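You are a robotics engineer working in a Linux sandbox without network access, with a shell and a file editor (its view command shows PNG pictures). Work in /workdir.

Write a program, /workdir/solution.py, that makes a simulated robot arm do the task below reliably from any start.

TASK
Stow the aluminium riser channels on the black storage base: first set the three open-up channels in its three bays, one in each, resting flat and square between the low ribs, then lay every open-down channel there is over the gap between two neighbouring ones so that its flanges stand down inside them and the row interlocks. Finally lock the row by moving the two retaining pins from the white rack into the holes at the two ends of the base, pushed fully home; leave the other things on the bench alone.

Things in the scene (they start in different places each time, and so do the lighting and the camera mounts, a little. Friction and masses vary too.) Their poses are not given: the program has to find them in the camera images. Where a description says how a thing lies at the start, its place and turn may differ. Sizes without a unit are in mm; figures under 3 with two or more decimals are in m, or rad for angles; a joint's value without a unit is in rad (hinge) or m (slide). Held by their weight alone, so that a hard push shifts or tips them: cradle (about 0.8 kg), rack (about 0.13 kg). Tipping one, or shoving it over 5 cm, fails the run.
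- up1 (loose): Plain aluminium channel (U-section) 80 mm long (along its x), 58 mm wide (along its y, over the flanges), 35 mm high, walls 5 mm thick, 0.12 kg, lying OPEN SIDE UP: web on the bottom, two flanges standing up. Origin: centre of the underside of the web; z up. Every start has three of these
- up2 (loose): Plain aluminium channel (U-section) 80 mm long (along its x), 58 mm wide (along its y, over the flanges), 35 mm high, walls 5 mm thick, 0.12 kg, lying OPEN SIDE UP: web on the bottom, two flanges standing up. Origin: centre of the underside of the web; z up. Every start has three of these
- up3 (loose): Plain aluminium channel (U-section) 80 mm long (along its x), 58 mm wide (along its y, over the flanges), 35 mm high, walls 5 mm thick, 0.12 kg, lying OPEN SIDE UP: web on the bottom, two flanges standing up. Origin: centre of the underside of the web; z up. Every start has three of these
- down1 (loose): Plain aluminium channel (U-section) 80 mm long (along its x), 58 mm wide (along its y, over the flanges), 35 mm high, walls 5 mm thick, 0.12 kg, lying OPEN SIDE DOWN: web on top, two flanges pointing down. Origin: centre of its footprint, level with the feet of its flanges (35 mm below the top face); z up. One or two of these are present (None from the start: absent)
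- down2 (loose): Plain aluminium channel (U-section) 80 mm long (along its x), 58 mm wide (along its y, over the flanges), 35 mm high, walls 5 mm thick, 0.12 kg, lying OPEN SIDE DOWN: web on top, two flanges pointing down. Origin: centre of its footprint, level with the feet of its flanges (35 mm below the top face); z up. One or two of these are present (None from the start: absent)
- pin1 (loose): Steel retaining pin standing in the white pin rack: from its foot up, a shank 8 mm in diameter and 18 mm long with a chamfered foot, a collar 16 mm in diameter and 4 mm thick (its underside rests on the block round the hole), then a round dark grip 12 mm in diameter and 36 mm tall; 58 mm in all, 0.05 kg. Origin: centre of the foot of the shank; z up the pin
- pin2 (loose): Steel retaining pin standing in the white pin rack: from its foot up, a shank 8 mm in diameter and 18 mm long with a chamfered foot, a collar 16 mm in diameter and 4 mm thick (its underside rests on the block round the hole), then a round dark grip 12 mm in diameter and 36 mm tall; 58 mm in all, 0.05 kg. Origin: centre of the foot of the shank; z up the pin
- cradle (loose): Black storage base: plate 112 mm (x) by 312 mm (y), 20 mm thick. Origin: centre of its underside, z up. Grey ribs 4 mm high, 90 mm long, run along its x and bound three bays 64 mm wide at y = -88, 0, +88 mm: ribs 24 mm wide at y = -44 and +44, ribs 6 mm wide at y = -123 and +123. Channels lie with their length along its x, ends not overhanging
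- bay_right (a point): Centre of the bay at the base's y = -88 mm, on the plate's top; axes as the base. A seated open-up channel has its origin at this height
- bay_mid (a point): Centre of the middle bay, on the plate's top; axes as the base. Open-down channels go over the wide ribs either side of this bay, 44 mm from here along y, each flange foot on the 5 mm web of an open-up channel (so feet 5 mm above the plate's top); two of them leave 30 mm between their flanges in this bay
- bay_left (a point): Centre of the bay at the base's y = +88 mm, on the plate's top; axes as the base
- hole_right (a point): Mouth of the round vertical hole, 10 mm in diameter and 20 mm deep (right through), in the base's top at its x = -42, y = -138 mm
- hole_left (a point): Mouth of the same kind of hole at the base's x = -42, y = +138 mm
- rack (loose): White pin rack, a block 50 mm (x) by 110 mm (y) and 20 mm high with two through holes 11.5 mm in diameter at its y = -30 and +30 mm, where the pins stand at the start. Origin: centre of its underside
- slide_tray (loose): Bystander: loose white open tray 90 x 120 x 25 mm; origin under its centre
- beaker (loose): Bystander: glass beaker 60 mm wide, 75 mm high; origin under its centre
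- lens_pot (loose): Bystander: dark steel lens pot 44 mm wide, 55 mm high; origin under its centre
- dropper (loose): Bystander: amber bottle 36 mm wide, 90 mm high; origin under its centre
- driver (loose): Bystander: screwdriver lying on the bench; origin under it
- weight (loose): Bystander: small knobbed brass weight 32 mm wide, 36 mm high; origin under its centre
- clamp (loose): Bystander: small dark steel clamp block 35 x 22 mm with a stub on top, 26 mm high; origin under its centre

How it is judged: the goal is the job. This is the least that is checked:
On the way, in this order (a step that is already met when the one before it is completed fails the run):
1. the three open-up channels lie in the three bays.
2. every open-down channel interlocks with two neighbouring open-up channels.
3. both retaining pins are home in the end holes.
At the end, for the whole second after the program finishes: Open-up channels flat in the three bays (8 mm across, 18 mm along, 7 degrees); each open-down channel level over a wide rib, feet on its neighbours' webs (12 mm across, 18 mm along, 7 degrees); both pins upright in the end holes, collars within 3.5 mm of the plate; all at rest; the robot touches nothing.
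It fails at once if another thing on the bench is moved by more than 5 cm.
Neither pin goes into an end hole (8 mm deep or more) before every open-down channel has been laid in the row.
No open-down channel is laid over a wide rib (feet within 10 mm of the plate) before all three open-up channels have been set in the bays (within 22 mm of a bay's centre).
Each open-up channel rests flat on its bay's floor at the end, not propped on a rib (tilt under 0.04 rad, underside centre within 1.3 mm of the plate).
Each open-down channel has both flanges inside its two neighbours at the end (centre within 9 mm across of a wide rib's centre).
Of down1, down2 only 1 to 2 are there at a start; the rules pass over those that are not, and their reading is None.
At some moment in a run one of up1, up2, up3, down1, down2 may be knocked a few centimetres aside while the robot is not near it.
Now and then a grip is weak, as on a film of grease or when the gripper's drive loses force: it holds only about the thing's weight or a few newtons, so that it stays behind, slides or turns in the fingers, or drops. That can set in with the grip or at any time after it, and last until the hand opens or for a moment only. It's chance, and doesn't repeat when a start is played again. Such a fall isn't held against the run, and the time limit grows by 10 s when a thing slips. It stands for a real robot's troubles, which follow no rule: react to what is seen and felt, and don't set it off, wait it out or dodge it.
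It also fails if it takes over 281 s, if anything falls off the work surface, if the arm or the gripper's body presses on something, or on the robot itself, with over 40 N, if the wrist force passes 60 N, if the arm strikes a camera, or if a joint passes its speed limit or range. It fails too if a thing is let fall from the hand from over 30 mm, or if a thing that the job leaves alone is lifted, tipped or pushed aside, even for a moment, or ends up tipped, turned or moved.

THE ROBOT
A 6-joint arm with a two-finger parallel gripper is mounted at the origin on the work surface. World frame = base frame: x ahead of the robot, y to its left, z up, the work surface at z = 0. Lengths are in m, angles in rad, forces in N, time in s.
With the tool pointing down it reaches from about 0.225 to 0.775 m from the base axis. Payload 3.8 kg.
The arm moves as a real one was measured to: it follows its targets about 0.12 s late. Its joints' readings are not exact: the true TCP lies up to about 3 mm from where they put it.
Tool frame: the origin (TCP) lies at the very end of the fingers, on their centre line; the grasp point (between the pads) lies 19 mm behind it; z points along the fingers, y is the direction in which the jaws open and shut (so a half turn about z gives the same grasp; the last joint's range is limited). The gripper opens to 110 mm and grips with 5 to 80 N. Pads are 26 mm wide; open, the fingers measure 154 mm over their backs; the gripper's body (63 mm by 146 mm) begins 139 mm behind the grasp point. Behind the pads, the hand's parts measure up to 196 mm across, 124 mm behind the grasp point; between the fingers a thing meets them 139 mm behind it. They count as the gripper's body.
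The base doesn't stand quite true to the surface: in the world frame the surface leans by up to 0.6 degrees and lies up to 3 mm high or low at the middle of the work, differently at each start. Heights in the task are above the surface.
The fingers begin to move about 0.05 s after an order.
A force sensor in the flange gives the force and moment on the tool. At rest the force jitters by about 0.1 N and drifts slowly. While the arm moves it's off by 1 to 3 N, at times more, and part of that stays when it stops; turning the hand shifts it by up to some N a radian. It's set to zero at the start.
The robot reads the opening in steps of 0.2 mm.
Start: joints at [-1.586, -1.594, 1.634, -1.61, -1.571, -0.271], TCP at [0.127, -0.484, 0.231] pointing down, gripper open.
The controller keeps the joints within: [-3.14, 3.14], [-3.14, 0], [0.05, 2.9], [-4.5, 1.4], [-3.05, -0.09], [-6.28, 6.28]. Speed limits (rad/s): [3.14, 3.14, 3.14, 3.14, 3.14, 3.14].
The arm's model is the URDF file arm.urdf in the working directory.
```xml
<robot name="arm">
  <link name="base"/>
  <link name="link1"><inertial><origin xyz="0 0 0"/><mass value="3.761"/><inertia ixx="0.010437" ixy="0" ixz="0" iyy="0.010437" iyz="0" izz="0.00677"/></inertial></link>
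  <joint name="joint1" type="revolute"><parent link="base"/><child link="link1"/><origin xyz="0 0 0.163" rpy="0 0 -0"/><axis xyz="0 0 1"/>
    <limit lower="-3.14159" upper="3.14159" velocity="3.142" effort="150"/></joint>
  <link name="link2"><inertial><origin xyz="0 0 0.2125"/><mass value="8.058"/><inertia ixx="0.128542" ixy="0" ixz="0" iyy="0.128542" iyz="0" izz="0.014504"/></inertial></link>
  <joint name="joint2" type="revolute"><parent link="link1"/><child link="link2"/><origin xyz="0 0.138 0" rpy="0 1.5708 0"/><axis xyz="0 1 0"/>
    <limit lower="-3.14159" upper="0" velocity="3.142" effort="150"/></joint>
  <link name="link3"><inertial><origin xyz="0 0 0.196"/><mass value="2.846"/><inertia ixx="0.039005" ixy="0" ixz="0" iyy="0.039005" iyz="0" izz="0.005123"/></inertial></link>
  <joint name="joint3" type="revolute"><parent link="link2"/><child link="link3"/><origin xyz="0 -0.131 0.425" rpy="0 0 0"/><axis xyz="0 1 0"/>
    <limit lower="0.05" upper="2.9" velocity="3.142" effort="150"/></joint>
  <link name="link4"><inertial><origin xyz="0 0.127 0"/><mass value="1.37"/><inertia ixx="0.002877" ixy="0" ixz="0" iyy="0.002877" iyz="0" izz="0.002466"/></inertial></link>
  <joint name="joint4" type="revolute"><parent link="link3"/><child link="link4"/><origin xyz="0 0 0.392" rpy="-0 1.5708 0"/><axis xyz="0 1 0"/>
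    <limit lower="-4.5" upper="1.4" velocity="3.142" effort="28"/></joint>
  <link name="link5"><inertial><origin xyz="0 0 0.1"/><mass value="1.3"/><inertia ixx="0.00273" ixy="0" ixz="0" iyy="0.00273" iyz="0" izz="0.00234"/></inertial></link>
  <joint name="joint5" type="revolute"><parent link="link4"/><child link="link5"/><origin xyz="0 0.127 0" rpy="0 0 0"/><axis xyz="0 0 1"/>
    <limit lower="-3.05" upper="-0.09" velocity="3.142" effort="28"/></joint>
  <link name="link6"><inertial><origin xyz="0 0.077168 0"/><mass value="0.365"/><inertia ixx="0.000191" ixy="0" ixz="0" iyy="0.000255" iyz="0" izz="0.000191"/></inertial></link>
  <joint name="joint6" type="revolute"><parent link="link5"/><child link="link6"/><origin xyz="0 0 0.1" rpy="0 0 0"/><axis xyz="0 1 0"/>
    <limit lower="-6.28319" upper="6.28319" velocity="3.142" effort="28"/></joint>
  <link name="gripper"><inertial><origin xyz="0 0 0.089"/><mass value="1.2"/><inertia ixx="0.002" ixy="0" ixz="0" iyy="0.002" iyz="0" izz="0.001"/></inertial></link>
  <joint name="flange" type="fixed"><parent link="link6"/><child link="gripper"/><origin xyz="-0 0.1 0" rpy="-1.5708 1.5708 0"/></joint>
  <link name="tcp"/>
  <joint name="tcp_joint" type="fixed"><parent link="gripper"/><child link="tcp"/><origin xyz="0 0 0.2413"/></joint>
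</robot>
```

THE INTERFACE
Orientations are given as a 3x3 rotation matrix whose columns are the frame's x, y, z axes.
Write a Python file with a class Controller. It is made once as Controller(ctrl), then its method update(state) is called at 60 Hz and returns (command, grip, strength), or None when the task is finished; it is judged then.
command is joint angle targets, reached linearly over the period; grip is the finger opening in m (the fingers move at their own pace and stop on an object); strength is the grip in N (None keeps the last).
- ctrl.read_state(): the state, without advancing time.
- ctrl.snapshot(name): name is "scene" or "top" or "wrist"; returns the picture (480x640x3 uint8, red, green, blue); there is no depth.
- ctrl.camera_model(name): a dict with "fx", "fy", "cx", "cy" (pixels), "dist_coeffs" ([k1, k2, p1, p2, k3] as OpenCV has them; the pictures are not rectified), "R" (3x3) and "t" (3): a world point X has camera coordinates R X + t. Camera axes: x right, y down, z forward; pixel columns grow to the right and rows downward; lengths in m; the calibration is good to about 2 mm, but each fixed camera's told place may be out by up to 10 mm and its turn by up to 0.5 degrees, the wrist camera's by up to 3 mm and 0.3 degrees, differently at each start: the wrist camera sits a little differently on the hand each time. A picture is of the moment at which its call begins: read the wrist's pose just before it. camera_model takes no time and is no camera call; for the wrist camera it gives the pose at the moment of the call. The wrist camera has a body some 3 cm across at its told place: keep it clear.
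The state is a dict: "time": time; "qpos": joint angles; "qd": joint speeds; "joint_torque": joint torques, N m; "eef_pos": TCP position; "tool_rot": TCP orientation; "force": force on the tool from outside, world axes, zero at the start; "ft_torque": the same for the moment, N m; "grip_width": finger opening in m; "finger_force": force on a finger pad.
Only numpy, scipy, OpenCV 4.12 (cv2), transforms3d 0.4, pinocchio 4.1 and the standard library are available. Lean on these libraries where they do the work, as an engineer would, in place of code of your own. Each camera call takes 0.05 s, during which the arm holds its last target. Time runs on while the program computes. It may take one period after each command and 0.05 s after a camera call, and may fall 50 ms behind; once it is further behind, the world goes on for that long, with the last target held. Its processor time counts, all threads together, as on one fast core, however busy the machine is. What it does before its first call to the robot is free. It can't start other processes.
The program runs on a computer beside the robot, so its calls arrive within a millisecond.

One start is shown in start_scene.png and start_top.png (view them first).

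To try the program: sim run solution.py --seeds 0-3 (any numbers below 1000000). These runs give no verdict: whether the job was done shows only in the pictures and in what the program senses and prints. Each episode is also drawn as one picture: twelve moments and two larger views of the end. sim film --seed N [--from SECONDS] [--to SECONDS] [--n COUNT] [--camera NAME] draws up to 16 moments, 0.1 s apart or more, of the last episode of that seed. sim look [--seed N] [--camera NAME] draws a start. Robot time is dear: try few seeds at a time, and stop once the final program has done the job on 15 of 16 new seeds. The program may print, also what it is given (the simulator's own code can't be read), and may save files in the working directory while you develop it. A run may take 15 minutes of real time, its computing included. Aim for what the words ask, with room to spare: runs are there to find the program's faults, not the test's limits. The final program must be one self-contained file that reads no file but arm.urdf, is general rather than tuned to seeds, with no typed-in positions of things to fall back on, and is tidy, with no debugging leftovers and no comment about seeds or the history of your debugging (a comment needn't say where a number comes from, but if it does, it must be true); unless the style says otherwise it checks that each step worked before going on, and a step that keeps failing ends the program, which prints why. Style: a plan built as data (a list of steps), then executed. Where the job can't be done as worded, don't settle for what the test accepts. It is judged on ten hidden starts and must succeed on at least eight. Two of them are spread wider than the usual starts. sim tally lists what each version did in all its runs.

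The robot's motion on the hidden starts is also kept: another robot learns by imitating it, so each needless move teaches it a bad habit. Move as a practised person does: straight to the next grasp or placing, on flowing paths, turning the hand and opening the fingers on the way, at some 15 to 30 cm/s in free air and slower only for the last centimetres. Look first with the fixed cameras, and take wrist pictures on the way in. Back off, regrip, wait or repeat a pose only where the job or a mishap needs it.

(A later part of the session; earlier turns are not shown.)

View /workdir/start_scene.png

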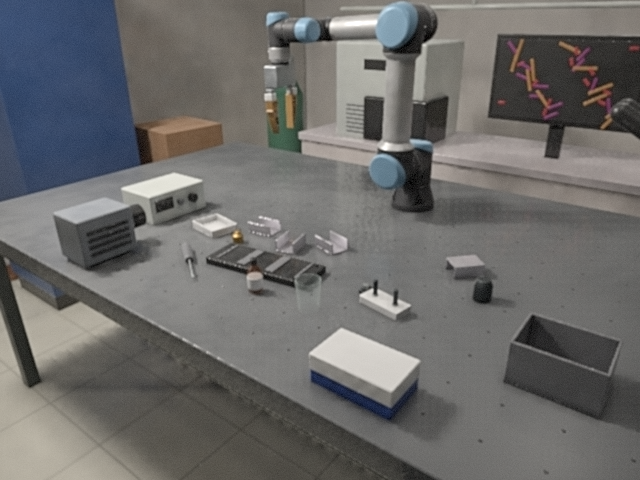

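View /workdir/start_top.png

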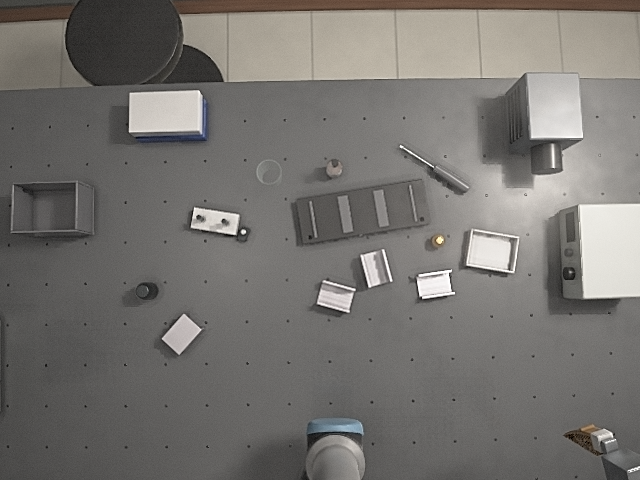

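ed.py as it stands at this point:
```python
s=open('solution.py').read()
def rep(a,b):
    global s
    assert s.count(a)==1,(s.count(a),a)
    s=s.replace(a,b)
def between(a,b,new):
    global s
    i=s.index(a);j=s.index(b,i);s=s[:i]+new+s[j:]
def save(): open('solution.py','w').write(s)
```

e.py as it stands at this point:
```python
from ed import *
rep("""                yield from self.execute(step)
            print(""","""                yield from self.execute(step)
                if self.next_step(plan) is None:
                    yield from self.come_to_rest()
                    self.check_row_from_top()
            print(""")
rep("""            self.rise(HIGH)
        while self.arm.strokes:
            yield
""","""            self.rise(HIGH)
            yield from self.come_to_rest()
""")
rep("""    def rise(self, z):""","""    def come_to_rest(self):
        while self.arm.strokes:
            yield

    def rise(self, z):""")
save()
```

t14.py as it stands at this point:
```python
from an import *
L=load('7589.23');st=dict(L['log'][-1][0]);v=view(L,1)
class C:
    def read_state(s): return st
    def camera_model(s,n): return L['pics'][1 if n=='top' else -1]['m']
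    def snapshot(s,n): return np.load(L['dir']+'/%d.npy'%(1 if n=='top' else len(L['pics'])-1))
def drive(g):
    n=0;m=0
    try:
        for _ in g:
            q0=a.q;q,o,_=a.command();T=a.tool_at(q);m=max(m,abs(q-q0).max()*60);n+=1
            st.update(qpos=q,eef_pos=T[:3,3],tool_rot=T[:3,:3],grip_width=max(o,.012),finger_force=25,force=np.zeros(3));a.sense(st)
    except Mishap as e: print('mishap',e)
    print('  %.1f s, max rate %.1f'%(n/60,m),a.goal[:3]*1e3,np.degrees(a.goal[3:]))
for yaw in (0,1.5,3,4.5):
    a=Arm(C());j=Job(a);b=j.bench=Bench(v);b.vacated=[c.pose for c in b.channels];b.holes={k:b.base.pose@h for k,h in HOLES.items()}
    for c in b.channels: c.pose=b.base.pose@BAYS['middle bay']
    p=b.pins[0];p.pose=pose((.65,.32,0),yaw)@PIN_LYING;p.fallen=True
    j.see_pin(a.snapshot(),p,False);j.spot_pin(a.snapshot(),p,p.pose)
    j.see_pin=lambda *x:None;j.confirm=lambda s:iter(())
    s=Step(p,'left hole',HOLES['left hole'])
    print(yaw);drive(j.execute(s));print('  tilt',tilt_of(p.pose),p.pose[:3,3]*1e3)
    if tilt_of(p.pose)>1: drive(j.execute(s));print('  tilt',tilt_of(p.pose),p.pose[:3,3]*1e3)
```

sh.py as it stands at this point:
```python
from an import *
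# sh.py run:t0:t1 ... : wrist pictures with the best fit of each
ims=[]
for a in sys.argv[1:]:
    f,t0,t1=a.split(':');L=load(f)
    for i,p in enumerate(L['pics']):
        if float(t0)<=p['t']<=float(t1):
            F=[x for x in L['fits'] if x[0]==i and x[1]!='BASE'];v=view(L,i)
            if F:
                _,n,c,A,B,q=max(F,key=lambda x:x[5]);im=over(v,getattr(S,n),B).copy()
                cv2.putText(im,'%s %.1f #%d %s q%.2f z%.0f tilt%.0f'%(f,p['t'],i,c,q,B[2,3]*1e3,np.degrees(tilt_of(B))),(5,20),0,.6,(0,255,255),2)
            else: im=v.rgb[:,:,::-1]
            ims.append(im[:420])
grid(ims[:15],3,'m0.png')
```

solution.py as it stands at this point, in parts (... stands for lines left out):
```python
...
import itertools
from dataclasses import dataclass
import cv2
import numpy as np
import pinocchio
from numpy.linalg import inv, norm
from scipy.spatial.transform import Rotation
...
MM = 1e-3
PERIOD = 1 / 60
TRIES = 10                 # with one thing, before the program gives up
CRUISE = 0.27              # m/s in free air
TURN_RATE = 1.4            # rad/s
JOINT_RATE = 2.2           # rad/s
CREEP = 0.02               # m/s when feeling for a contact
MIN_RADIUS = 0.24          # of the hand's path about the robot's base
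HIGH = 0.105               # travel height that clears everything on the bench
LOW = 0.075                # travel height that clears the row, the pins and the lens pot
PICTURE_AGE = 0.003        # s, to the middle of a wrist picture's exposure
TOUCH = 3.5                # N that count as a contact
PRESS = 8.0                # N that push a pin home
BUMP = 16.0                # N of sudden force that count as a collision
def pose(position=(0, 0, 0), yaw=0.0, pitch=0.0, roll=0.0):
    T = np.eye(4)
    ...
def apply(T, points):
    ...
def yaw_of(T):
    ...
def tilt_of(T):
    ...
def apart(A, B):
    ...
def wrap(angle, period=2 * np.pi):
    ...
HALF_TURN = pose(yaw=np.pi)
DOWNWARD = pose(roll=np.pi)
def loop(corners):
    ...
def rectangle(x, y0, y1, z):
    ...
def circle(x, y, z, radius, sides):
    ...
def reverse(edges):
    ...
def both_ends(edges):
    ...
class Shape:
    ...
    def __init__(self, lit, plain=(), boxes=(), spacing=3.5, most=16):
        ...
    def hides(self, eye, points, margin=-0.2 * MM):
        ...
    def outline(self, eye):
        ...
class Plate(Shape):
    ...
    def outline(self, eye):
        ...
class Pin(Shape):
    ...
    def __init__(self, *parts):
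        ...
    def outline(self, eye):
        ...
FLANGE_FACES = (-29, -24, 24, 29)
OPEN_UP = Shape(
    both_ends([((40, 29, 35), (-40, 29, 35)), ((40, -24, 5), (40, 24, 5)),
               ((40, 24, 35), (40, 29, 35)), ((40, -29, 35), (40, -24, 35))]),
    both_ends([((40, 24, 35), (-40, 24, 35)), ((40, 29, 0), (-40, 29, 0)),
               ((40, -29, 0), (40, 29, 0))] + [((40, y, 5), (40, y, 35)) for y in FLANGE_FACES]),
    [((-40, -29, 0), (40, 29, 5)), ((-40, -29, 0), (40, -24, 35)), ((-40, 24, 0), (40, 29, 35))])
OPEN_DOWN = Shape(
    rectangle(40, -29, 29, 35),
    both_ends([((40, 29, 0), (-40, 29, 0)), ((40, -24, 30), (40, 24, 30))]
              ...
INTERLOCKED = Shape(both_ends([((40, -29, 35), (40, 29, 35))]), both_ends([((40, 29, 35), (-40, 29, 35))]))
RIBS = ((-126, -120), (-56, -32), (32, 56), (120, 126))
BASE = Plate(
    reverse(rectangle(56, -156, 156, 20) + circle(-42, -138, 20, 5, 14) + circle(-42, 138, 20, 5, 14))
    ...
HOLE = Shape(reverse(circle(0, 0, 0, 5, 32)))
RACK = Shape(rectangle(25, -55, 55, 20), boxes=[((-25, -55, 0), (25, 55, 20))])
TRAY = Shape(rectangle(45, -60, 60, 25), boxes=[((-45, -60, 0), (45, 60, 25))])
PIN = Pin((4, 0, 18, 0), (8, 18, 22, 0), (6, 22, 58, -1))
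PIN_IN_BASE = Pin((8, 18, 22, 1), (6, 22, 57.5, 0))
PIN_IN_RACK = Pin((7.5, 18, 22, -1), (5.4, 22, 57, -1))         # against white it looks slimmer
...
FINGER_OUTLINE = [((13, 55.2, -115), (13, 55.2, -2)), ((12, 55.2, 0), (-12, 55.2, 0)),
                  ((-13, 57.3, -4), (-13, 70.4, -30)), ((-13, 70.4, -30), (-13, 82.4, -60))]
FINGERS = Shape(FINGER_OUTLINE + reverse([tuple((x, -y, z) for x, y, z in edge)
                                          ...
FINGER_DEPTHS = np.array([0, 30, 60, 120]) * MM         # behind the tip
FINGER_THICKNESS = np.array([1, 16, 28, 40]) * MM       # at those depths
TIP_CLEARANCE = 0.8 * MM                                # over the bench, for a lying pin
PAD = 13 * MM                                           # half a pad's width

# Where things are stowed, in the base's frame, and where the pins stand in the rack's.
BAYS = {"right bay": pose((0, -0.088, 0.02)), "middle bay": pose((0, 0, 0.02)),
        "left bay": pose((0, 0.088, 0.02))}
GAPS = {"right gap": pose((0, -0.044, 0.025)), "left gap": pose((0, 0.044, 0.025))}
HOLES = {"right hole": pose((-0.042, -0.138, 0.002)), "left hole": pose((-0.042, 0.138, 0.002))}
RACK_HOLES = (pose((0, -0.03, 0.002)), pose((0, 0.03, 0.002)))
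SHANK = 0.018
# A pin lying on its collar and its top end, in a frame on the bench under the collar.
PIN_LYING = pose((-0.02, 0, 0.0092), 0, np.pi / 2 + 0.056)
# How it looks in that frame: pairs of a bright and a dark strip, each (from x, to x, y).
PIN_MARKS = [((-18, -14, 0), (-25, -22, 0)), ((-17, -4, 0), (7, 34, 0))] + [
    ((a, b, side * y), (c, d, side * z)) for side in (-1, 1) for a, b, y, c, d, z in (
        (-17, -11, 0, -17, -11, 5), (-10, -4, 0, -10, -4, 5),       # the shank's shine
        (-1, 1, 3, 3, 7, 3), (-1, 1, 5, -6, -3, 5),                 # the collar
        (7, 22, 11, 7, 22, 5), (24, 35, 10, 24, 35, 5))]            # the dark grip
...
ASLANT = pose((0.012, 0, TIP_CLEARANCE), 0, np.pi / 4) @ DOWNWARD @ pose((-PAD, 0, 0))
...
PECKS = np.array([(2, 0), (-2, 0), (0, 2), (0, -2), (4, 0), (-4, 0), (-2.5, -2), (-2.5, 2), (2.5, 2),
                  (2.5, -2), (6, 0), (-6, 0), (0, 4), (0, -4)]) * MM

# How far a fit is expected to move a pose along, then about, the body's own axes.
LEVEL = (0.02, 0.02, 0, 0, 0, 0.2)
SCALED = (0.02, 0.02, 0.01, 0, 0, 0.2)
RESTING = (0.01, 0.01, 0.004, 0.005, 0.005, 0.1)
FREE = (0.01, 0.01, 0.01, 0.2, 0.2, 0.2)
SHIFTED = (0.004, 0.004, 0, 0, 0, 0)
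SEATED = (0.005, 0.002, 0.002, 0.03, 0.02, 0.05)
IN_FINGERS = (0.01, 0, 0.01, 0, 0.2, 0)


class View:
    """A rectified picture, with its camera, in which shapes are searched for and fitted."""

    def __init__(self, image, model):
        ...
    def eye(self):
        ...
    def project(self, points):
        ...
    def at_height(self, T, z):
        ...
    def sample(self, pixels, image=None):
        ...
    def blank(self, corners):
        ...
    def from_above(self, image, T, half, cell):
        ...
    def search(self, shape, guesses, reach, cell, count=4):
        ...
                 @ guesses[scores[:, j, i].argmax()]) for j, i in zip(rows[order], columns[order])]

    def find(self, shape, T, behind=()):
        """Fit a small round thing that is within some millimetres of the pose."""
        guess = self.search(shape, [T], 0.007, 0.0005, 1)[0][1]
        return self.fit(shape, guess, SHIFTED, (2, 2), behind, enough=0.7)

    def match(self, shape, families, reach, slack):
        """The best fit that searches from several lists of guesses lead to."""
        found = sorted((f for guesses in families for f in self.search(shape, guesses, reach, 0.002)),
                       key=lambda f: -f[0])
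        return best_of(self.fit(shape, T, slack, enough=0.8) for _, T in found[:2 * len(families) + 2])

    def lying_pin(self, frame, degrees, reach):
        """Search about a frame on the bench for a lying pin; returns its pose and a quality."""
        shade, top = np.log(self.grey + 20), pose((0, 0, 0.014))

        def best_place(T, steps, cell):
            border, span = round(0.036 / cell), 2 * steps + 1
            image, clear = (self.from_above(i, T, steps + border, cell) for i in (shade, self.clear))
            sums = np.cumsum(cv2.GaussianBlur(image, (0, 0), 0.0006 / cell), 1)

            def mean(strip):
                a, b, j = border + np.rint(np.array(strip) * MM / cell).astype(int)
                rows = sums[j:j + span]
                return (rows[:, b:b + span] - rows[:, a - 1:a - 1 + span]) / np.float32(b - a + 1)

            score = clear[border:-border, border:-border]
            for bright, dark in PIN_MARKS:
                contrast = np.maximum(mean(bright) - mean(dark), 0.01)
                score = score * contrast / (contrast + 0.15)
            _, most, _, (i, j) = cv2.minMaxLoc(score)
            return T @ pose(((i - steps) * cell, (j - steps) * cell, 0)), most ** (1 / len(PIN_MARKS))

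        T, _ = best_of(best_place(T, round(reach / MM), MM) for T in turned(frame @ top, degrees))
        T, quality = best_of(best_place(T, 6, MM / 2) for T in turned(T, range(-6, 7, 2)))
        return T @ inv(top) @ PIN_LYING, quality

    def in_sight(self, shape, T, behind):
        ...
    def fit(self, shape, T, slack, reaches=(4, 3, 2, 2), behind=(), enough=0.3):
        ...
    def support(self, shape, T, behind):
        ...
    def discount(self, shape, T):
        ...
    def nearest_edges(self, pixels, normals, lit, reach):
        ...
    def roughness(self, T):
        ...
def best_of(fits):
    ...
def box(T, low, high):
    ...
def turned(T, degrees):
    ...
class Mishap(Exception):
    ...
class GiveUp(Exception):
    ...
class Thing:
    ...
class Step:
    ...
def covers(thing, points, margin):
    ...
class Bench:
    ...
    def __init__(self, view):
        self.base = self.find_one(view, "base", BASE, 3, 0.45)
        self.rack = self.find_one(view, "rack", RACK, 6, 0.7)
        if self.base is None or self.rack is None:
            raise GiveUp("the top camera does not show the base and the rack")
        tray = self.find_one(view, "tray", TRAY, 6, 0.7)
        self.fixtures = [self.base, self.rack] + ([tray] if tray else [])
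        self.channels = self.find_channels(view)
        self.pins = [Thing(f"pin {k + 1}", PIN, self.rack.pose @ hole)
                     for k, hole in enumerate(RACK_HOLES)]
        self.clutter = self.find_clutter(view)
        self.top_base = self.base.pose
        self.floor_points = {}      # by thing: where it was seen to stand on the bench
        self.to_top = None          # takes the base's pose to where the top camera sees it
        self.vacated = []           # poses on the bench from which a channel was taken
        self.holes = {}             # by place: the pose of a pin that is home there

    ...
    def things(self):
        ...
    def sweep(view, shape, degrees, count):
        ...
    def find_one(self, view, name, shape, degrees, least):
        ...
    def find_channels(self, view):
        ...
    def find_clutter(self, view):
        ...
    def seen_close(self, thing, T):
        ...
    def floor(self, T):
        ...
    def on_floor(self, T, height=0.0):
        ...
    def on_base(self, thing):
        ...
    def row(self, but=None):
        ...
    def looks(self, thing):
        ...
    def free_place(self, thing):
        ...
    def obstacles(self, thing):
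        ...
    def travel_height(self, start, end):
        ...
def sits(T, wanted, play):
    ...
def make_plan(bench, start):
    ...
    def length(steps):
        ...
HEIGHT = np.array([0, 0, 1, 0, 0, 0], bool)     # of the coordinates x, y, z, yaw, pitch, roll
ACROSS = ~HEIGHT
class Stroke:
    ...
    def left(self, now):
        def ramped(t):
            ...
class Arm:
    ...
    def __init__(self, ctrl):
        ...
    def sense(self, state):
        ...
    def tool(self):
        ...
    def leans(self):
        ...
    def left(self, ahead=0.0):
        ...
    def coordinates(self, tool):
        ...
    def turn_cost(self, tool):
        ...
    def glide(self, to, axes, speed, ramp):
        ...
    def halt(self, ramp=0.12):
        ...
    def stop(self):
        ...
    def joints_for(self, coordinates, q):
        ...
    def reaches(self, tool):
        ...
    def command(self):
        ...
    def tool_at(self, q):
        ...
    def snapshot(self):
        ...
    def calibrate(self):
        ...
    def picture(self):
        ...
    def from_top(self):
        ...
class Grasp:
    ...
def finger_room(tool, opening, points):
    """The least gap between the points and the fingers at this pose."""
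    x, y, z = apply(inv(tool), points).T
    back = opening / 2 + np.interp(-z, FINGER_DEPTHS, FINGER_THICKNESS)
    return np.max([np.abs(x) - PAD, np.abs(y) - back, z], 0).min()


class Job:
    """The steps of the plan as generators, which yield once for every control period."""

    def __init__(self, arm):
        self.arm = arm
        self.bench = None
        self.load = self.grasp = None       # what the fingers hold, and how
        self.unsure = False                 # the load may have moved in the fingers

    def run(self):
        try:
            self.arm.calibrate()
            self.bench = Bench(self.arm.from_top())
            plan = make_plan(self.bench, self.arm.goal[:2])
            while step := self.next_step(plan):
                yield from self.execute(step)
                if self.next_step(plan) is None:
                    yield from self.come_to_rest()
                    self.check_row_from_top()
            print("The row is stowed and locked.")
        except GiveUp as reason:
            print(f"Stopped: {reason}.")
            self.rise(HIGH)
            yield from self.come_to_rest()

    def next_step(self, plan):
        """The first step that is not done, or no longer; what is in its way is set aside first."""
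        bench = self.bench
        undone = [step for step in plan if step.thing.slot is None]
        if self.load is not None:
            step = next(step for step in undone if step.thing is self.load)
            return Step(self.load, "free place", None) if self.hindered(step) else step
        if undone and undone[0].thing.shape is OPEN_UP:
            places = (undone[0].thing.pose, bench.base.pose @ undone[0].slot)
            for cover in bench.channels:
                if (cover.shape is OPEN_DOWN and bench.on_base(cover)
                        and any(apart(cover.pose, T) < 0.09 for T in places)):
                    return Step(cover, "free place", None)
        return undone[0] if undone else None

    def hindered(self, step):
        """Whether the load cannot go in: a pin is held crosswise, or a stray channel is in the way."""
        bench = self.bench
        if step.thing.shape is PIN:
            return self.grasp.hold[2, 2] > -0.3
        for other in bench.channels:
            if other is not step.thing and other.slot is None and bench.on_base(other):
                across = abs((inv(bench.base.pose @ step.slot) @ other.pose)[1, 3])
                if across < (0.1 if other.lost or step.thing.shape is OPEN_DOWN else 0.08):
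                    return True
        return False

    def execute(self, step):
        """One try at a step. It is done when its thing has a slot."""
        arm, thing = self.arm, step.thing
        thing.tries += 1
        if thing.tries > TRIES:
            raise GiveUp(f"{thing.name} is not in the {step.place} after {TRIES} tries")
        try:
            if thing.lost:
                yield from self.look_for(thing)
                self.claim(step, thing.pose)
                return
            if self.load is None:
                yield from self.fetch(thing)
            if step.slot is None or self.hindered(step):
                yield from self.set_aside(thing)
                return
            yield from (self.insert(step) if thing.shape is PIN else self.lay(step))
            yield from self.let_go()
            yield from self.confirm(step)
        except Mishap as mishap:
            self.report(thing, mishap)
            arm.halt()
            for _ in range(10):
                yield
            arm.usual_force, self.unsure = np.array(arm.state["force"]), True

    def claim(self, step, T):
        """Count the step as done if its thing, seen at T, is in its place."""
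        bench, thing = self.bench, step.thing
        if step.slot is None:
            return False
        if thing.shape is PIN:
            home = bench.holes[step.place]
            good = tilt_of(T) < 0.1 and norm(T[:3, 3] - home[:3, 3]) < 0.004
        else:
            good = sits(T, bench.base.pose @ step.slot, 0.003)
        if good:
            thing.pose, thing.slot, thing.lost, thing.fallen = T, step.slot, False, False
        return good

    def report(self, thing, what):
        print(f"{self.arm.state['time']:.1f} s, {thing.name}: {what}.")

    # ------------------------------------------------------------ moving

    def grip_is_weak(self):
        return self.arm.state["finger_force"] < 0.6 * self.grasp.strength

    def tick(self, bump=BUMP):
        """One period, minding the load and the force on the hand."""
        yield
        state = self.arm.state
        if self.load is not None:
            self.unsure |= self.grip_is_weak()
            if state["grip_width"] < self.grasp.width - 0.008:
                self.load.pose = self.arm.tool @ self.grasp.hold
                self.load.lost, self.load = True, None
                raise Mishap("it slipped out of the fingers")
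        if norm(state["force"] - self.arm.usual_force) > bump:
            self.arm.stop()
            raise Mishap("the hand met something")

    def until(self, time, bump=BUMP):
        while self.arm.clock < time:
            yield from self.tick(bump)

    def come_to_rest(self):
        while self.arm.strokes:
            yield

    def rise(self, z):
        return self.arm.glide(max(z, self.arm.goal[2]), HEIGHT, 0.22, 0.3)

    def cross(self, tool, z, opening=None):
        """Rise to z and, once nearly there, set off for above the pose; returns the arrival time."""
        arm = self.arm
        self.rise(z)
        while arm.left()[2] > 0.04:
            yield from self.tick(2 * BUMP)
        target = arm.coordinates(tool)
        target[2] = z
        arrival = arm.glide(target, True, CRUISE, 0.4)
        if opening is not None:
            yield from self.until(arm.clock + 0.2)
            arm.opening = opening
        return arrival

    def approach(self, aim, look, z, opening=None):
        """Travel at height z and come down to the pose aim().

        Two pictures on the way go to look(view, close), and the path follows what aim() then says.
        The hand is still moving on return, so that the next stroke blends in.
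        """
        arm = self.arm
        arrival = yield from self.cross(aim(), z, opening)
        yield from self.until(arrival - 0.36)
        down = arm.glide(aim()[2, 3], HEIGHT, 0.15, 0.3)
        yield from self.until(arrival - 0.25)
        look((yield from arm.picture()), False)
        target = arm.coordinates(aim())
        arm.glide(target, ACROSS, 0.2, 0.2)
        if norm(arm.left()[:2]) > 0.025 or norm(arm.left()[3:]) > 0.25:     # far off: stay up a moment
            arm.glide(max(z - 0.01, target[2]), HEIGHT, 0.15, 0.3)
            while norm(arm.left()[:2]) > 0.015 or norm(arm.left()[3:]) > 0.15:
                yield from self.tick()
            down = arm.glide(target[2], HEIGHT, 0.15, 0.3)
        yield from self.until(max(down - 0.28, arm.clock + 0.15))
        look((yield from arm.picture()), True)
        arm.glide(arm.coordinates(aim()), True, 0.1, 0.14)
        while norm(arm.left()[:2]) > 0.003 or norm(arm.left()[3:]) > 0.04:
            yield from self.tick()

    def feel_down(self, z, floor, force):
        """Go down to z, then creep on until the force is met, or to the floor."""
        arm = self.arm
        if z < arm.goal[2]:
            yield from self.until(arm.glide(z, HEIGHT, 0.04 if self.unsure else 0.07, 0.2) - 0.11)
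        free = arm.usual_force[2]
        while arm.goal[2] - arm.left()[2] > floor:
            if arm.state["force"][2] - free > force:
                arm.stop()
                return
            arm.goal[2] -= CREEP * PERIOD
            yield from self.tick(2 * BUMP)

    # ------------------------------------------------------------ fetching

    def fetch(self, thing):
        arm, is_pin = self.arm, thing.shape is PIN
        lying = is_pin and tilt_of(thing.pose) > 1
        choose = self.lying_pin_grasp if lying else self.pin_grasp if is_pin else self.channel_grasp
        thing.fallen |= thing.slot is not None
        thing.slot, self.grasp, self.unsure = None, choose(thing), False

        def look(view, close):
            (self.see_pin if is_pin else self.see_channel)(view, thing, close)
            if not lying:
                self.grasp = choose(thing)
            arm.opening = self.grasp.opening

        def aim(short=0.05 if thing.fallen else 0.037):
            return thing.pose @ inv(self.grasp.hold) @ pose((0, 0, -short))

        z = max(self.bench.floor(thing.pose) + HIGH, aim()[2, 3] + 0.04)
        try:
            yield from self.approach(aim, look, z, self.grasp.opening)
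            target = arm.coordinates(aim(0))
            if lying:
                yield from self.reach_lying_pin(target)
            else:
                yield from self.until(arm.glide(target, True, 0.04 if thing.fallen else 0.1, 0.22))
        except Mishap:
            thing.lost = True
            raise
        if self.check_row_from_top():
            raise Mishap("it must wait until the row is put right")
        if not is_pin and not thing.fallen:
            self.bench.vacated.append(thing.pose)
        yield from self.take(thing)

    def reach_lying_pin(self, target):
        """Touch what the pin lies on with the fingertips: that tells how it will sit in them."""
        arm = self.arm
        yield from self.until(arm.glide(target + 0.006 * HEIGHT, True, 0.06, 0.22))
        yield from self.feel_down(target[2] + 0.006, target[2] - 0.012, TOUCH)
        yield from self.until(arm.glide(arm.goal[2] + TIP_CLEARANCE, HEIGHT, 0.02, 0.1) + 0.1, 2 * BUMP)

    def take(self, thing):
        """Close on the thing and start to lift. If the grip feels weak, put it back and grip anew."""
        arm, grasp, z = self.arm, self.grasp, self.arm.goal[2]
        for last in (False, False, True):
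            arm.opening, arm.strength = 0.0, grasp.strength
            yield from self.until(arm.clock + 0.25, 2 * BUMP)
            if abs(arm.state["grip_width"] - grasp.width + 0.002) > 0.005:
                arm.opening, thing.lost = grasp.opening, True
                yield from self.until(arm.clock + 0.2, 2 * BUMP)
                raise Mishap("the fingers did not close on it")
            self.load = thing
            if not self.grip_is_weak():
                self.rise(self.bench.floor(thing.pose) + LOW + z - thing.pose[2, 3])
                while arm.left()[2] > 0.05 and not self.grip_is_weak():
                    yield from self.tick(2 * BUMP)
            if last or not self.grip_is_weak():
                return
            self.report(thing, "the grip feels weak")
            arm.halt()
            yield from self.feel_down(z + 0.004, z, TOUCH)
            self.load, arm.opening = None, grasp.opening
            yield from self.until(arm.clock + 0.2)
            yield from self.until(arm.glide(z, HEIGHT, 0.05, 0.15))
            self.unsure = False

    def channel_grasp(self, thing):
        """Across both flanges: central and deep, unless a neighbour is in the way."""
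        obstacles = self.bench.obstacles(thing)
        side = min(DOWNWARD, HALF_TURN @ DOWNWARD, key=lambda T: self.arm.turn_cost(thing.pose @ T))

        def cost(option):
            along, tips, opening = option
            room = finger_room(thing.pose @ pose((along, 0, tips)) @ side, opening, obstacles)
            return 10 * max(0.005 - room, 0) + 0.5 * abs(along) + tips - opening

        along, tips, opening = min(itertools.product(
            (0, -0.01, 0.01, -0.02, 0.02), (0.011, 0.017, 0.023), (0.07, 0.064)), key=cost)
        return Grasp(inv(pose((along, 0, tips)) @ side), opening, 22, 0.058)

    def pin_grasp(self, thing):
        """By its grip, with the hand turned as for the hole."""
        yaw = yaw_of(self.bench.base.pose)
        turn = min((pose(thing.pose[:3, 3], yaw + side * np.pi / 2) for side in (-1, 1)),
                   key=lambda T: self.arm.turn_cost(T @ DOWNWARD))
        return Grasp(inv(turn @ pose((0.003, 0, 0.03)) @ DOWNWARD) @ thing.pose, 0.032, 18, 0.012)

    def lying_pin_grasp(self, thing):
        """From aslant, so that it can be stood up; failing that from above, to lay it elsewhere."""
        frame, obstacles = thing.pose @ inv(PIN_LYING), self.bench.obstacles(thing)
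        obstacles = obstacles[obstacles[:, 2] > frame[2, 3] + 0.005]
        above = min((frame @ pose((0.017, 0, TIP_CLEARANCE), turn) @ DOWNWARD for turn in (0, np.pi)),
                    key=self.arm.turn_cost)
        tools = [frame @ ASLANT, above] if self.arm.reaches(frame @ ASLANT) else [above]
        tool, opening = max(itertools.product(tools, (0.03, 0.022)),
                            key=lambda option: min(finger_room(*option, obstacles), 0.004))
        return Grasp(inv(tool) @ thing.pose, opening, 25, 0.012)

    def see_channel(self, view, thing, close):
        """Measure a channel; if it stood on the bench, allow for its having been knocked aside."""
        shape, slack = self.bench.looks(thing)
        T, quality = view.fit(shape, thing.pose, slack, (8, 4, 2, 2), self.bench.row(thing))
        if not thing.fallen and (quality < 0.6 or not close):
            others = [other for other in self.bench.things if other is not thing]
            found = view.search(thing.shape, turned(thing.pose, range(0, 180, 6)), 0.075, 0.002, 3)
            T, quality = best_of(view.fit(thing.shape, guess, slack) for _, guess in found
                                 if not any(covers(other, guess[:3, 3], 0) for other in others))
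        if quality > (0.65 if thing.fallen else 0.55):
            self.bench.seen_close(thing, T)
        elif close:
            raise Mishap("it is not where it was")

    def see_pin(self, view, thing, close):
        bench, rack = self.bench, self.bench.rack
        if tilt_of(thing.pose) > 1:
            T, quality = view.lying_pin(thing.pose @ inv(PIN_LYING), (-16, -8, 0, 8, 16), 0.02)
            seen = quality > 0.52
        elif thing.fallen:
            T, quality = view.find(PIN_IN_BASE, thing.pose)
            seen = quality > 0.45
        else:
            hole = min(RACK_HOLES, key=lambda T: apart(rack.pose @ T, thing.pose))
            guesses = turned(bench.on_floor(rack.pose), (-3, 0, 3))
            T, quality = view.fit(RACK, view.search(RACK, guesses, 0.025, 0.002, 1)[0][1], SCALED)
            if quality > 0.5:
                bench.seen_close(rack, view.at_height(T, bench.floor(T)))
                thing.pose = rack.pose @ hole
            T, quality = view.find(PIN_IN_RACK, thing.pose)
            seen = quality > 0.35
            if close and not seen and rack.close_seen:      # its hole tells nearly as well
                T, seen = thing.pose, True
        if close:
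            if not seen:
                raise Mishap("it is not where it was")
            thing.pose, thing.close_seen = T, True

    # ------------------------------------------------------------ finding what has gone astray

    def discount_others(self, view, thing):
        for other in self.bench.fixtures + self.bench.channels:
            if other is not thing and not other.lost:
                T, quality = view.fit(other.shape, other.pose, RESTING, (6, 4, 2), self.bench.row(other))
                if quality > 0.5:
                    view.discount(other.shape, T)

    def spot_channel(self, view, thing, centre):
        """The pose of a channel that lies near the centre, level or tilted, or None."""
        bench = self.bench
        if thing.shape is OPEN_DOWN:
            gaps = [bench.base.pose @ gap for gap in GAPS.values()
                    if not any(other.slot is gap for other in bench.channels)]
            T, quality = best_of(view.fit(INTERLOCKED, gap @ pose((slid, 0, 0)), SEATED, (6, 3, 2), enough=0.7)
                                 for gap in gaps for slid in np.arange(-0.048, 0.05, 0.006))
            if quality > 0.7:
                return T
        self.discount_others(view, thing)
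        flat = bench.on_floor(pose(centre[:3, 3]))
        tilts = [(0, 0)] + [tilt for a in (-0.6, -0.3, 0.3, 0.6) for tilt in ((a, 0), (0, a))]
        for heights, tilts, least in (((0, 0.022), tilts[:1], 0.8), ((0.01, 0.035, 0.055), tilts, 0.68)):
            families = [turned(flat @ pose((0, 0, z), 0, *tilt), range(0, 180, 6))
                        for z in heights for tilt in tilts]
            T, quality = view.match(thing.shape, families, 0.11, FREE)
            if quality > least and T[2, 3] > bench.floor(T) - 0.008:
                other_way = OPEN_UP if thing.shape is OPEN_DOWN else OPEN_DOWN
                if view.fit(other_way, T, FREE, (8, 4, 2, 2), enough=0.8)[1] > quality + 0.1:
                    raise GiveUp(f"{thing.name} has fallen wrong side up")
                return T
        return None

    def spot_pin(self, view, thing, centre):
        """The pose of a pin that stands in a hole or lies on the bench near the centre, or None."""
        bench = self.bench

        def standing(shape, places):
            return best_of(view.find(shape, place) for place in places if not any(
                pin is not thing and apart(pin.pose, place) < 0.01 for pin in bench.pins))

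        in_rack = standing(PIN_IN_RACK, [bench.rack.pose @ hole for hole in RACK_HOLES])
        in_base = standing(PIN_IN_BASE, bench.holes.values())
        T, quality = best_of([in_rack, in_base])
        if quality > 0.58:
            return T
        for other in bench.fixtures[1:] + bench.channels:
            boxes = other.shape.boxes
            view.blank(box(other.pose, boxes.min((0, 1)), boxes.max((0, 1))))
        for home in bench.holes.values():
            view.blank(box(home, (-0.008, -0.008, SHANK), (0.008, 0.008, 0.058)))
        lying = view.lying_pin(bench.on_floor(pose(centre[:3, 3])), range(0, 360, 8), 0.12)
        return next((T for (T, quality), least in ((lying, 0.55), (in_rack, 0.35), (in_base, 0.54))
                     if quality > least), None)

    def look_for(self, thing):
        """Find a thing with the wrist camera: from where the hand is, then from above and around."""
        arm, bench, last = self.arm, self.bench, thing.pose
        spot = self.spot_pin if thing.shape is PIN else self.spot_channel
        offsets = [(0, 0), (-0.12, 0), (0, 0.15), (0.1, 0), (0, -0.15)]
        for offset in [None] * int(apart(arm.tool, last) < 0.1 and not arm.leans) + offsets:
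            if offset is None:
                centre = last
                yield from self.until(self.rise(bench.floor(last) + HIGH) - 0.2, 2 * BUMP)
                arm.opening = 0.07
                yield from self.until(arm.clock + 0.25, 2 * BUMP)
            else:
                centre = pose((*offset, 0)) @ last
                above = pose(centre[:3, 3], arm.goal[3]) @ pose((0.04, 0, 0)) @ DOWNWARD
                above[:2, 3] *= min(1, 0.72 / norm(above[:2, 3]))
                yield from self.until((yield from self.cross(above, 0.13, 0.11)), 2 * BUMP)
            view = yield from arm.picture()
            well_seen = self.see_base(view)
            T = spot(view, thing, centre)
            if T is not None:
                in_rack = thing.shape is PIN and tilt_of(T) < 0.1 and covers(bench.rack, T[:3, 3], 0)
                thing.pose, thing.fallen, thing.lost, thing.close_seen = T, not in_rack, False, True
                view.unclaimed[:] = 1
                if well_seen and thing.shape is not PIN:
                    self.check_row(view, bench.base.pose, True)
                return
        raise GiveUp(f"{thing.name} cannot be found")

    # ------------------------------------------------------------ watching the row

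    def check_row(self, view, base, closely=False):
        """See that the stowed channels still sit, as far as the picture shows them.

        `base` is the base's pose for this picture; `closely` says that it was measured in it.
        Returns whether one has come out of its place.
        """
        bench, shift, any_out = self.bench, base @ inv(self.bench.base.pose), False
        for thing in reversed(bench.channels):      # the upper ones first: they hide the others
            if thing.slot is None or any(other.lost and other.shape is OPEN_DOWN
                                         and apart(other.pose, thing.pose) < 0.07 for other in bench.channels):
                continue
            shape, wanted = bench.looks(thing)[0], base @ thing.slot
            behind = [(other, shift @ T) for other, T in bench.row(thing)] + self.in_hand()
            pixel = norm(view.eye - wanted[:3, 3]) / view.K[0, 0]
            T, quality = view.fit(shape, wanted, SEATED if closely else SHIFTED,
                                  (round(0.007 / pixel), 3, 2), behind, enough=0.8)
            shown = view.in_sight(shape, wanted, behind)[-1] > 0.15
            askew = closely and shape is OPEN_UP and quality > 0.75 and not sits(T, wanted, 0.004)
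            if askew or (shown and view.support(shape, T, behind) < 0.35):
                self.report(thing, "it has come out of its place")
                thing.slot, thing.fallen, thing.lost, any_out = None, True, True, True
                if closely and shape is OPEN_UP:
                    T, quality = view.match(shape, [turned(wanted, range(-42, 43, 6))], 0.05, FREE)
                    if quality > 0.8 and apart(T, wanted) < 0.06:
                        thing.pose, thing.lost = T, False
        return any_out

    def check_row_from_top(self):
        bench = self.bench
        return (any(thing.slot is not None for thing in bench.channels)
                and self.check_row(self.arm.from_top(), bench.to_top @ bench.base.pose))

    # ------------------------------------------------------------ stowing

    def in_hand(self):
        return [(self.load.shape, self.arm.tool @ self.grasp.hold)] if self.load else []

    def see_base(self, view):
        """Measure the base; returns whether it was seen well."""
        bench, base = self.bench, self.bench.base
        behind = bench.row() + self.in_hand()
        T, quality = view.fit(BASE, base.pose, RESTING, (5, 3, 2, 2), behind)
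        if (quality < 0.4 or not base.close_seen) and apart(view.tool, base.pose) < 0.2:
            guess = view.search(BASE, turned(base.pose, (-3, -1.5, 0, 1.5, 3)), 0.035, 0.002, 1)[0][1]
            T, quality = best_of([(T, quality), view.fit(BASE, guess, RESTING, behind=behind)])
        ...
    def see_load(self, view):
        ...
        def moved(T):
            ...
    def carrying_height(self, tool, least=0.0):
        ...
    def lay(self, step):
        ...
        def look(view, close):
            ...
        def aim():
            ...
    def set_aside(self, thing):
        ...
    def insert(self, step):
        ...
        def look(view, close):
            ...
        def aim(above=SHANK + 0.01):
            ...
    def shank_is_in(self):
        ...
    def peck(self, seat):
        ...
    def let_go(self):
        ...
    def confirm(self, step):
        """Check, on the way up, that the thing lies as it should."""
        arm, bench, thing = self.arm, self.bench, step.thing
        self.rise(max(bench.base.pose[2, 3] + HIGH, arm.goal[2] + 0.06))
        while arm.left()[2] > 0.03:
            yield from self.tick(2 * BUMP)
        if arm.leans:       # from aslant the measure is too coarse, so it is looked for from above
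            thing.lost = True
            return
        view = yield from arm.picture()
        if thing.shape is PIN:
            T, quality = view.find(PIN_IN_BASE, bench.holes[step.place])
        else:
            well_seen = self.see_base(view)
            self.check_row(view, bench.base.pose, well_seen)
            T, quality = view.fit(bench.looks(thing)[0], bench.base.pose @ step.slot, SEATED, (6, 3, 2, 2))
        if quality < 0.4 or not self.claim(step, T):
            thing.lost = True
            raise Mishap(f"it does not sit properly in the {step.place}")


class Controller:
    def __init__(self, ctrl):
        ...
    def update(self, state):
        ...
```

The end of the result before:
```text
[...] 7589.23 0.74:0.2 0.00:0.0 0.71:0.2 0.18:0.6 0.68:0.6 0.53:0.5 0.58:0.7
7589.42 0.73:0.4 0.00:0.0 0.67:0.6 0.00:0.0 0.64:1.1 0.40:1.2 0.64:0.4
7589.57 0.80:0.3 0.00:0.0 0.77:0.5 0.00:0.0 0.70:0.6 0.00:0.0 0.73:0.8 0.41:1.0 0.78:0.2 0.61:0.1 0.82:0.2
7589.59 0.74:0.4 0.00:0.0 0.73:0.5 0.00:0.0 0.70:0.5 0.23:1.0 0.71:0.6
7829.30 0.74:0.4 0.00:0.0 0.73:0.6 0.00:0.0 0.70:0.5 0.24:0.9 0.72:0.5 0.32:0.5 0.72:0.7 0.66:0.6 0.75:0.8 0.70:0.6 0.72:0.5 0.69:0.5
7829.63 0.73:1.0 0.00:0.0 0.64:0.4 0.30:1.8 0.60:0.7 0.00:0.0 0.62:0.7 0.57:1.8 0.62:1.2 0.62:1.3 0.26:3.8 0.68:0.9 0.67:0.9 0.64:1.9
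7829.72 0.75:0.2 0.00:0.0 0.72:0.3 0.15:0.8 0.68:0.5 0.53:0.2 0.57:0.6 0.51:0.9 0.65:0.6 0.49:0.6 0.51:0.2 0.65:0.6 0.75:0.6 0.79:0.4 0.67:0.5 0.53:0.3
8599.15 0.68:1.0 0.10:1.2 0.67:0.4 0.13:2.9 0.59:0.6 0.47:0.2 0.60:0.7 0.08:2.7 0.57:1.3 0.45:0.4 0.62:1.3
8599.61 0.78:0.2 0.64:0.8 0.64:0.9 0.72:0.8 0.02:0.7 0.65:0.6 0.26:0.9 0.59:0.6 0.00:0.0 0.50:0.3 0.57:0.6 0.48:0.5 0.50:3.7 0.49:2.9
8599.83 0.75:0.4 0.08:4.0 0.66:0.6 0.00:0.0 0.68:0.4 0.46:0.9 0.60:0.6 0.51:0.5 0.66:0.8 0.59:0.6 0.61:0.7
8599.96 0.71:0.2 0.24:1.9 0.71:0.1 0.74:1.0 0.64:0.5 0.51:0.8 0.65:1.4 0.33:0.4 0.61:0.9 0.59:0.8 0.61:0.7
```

```bash
cd /workdir && cat > e.py <<'E'
from ed import *
between("    def check_row_from_top","    # ------------------------------------------------------------ stowing",'''    def check_row_from_top(self):
        bench = self.bench
        if all(thing.slot is None for thing in bench.channels):
            return False
        view, shift = self.arm.from_top(), bench.top_base @ inv(bench.base.pose)
        behind = [(shape, shift @ T) for shape, T in bench.row()]
        T, quality = best_of(view.fit(BASE, guess, NUDGED, (3, 2), behind)
                             for guess in (bench.top_base, bench.to_top @ bench.base.pose))
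        if quality > 0.5:
            bench.top_base = T
        return self.check_row(view, bench.top_base)

''')
rep("SEATED = (0.005","NUDGED = (0.004, 0.004, 0, 0, 0, 0.02)\nSEATED = (0.005")
rep("""        self.top_base = self.base.pose
""","""        self.top_base = self.base.pose      # where the top camera sees the base
""")
between("    def match(self","    def lying_pin",'''    def match(self, shape, families, reach, taken=()):
        """The best fit that searches from several lists of guesses lead to, off the poses taken."""
        found = [f for guesses in families for f in self.search(shape, guesses, reach, 0.002)
                 if all(apart(f[1], T) > 0.03 for T in taken)]
        found.sort(key=lambda f: -f[0])
        return best_of(self.fit(shape, T, FREE, enough=0.8)
                       for _, T in found[:2 * len(families) + 2])

''')
rep("range(-42, 43, 6))], 0.05, FREE)","range(-42, 43, 6))], 0.05)")
between("        if thing.shape is OPEN_DOWN:\n            gaps =","    def spot_pin",'''        if thing.shape is OPEN_DOWN:
            slid = [bench.base.pose @ gap @ pose((x, 0, 0)) for x in np.arange(-0.048, 0.05, 0.006)
                    for gap in GAPS.values() if all(t.slot is not gap for t in bench.channels)]
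            T, quality = best_of(view.fit(INTERLOCKED, T, SEATED, (6, 3, 2), enough=0.7)
                                 for T in slid)
            if quality > 0.7:
                return T
        flat = bench.on_floor(pose(centre[:3, 3]))
        level = [turned(flat @ pose((0, 0, z)), range(0, 180, 6)) for z in (0, 0.022)]
        T, quality = view.match(thing.shape, level, 0.11, [
            other.pose for other in bench.channels if other is not thing and not other.lost])
        if quality < 0.84:
            self.discount_others(view, thing)
            tilted = [turned(flat @ pose((0, 0, z), 0, *tilt), range(0, 180, 6))
                      for z in (0.01, 0.035, 0.055) for tilt in TILTS]
            T, quality = view.match(thing.shape, level + tilted, 0.11)
        if quality < 0.68 or T[2, 3] < bench.floor(T) - 0.008:
            return None
        other_way = OPEN_UP if thing.shape is OPEN_DOWN else OPEN_DOWN
        if view.fit(other_way, T, FREE, (8, 4, 2, 2), enough=0.8)[1] > quality + 0.1:
            raise GiveUp(f"{thing.name} has fallen wrong side up")
        return T

''')
rep("SHANK = 0.018\n","""# The pitch and roll with which a fallen channel is searched for.
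TILTS = [(0, 0)] + [tilt for a in (-0.6, -0.3, 0.3, 0.6) for tilt in ((a, 0), (0, a))]
SHANK = 0.018
""")
between("        offsets = [(0, 0), (-0.12","            view = yield from arm.picture()\n            well_seen = self.see_base(view)\n            T = spot",'''        offsets = [(0, 0), (-0.12, 0), (0, 0.15), (0.1, 0), (0, -0.15)]
        for offset in [None] * int(apart(arm.tool, last) < 0.1 and not arm.leans) + offsets:
            if offset is None:
                centre = last
                yield from self.until(self.rise(bench.floor(last) + HIGH) - 0.2, 2 * BUMP)
                arm.opening = 0.07
                yield from self.until(arm.clock + 0.25, 2 * BUMP)
            else:
                centre = pose((*offset, 0)) @ last
                yaws = [arm.goal[3]] if thing.shape is PIN else yaw_of(last) + np.array([0, np.pi])
                above = min((pose(centre[:3, 3], yaw) @ pose((0.04, 0, 0)) @ DOWNWARD
                             for yaw in yaws), key=arm.turn_cost)
                above[:2, 3] *= min(1, 0.75 / norm(above[:2, 3]))
                yield from self.until((yield from self.cross(above, 0.13, 0.11)), 2 * BUMP)
''')
save()
E
python e.py; python t14.py | head -3;  sed -n '/def look_for/,/cannot be found/p' solution.py; python sh.py 8599.61:12:17
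```

View /workdir/m0.png

```text
0
  7.7 s, max rate 2.2 [422.6 359.   -5.5] [ 0.  0. -0.]
  tilt 1.626796326794896 [385.6 359.    2.9]
    def look_for(self, thing):
        """Find a thing with the wrist camera: from where the hand is, then from above and around."""
        arm, bench, last = self.arm, self.bench, thing.pose
        spot = self.spot_pin if thing.shape is PIN else self.spot_channel
        offsets = [(0, 0), (-0.12, 0), (0, 0.15), (0.1, 0), (0, -0.15)]
        for offset in [None] * int(apart(arm.tool, last) < 0.1 and not arm.leans) + offsets:
            if offset is None:
                centre = last
                yield from self.until(self.rise(bench.floor(last) + HIGH) - 0.2, 2 * BUMP)
                arm.opening = 0.07
                yield from self.until(arm.clock + 0.25, 2 * BUMP)
            else:
                centre = pose((*offset, 0)) @ last
                yaws = [arm.goal[3]] if thing.shape is PIN else yaw_of(last) + np.array([0, np.pi])
                above = min((pose(centre[:3, 3], yaw) @ pose((0.04, 0, 0)) @ DOWNWARD
                             for yaw in yaws), key=arm.turn_cost)
                above[:2, 3] *= min(1, 0.75 / norm(above[:2, 3]))
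                yield from self.until((yield from self.cross(above, 0.13, 0.11)), 2 * BUMP)
            view = yield from arm.picture()
            well_seen = self.see_base(view)
            T = spot(view, thing, centre)
            if T is not None:
                in_rack = thing.shape is PIN and tilt_of(T) < 0.1 and covers(bench.rack, T[:3, 3], 0)
                thing.pose, thing.fallen, thing.lost, thing.close_seen = T, not in_rack, False, True
                view.unclaimed[:] = 1
                if well_seen and thing.shape is not PIN:
                    self.check_row(view, bench.base.pose, True)
                return
        raise GiveUp(f"{thing.name} cannot be found")
```

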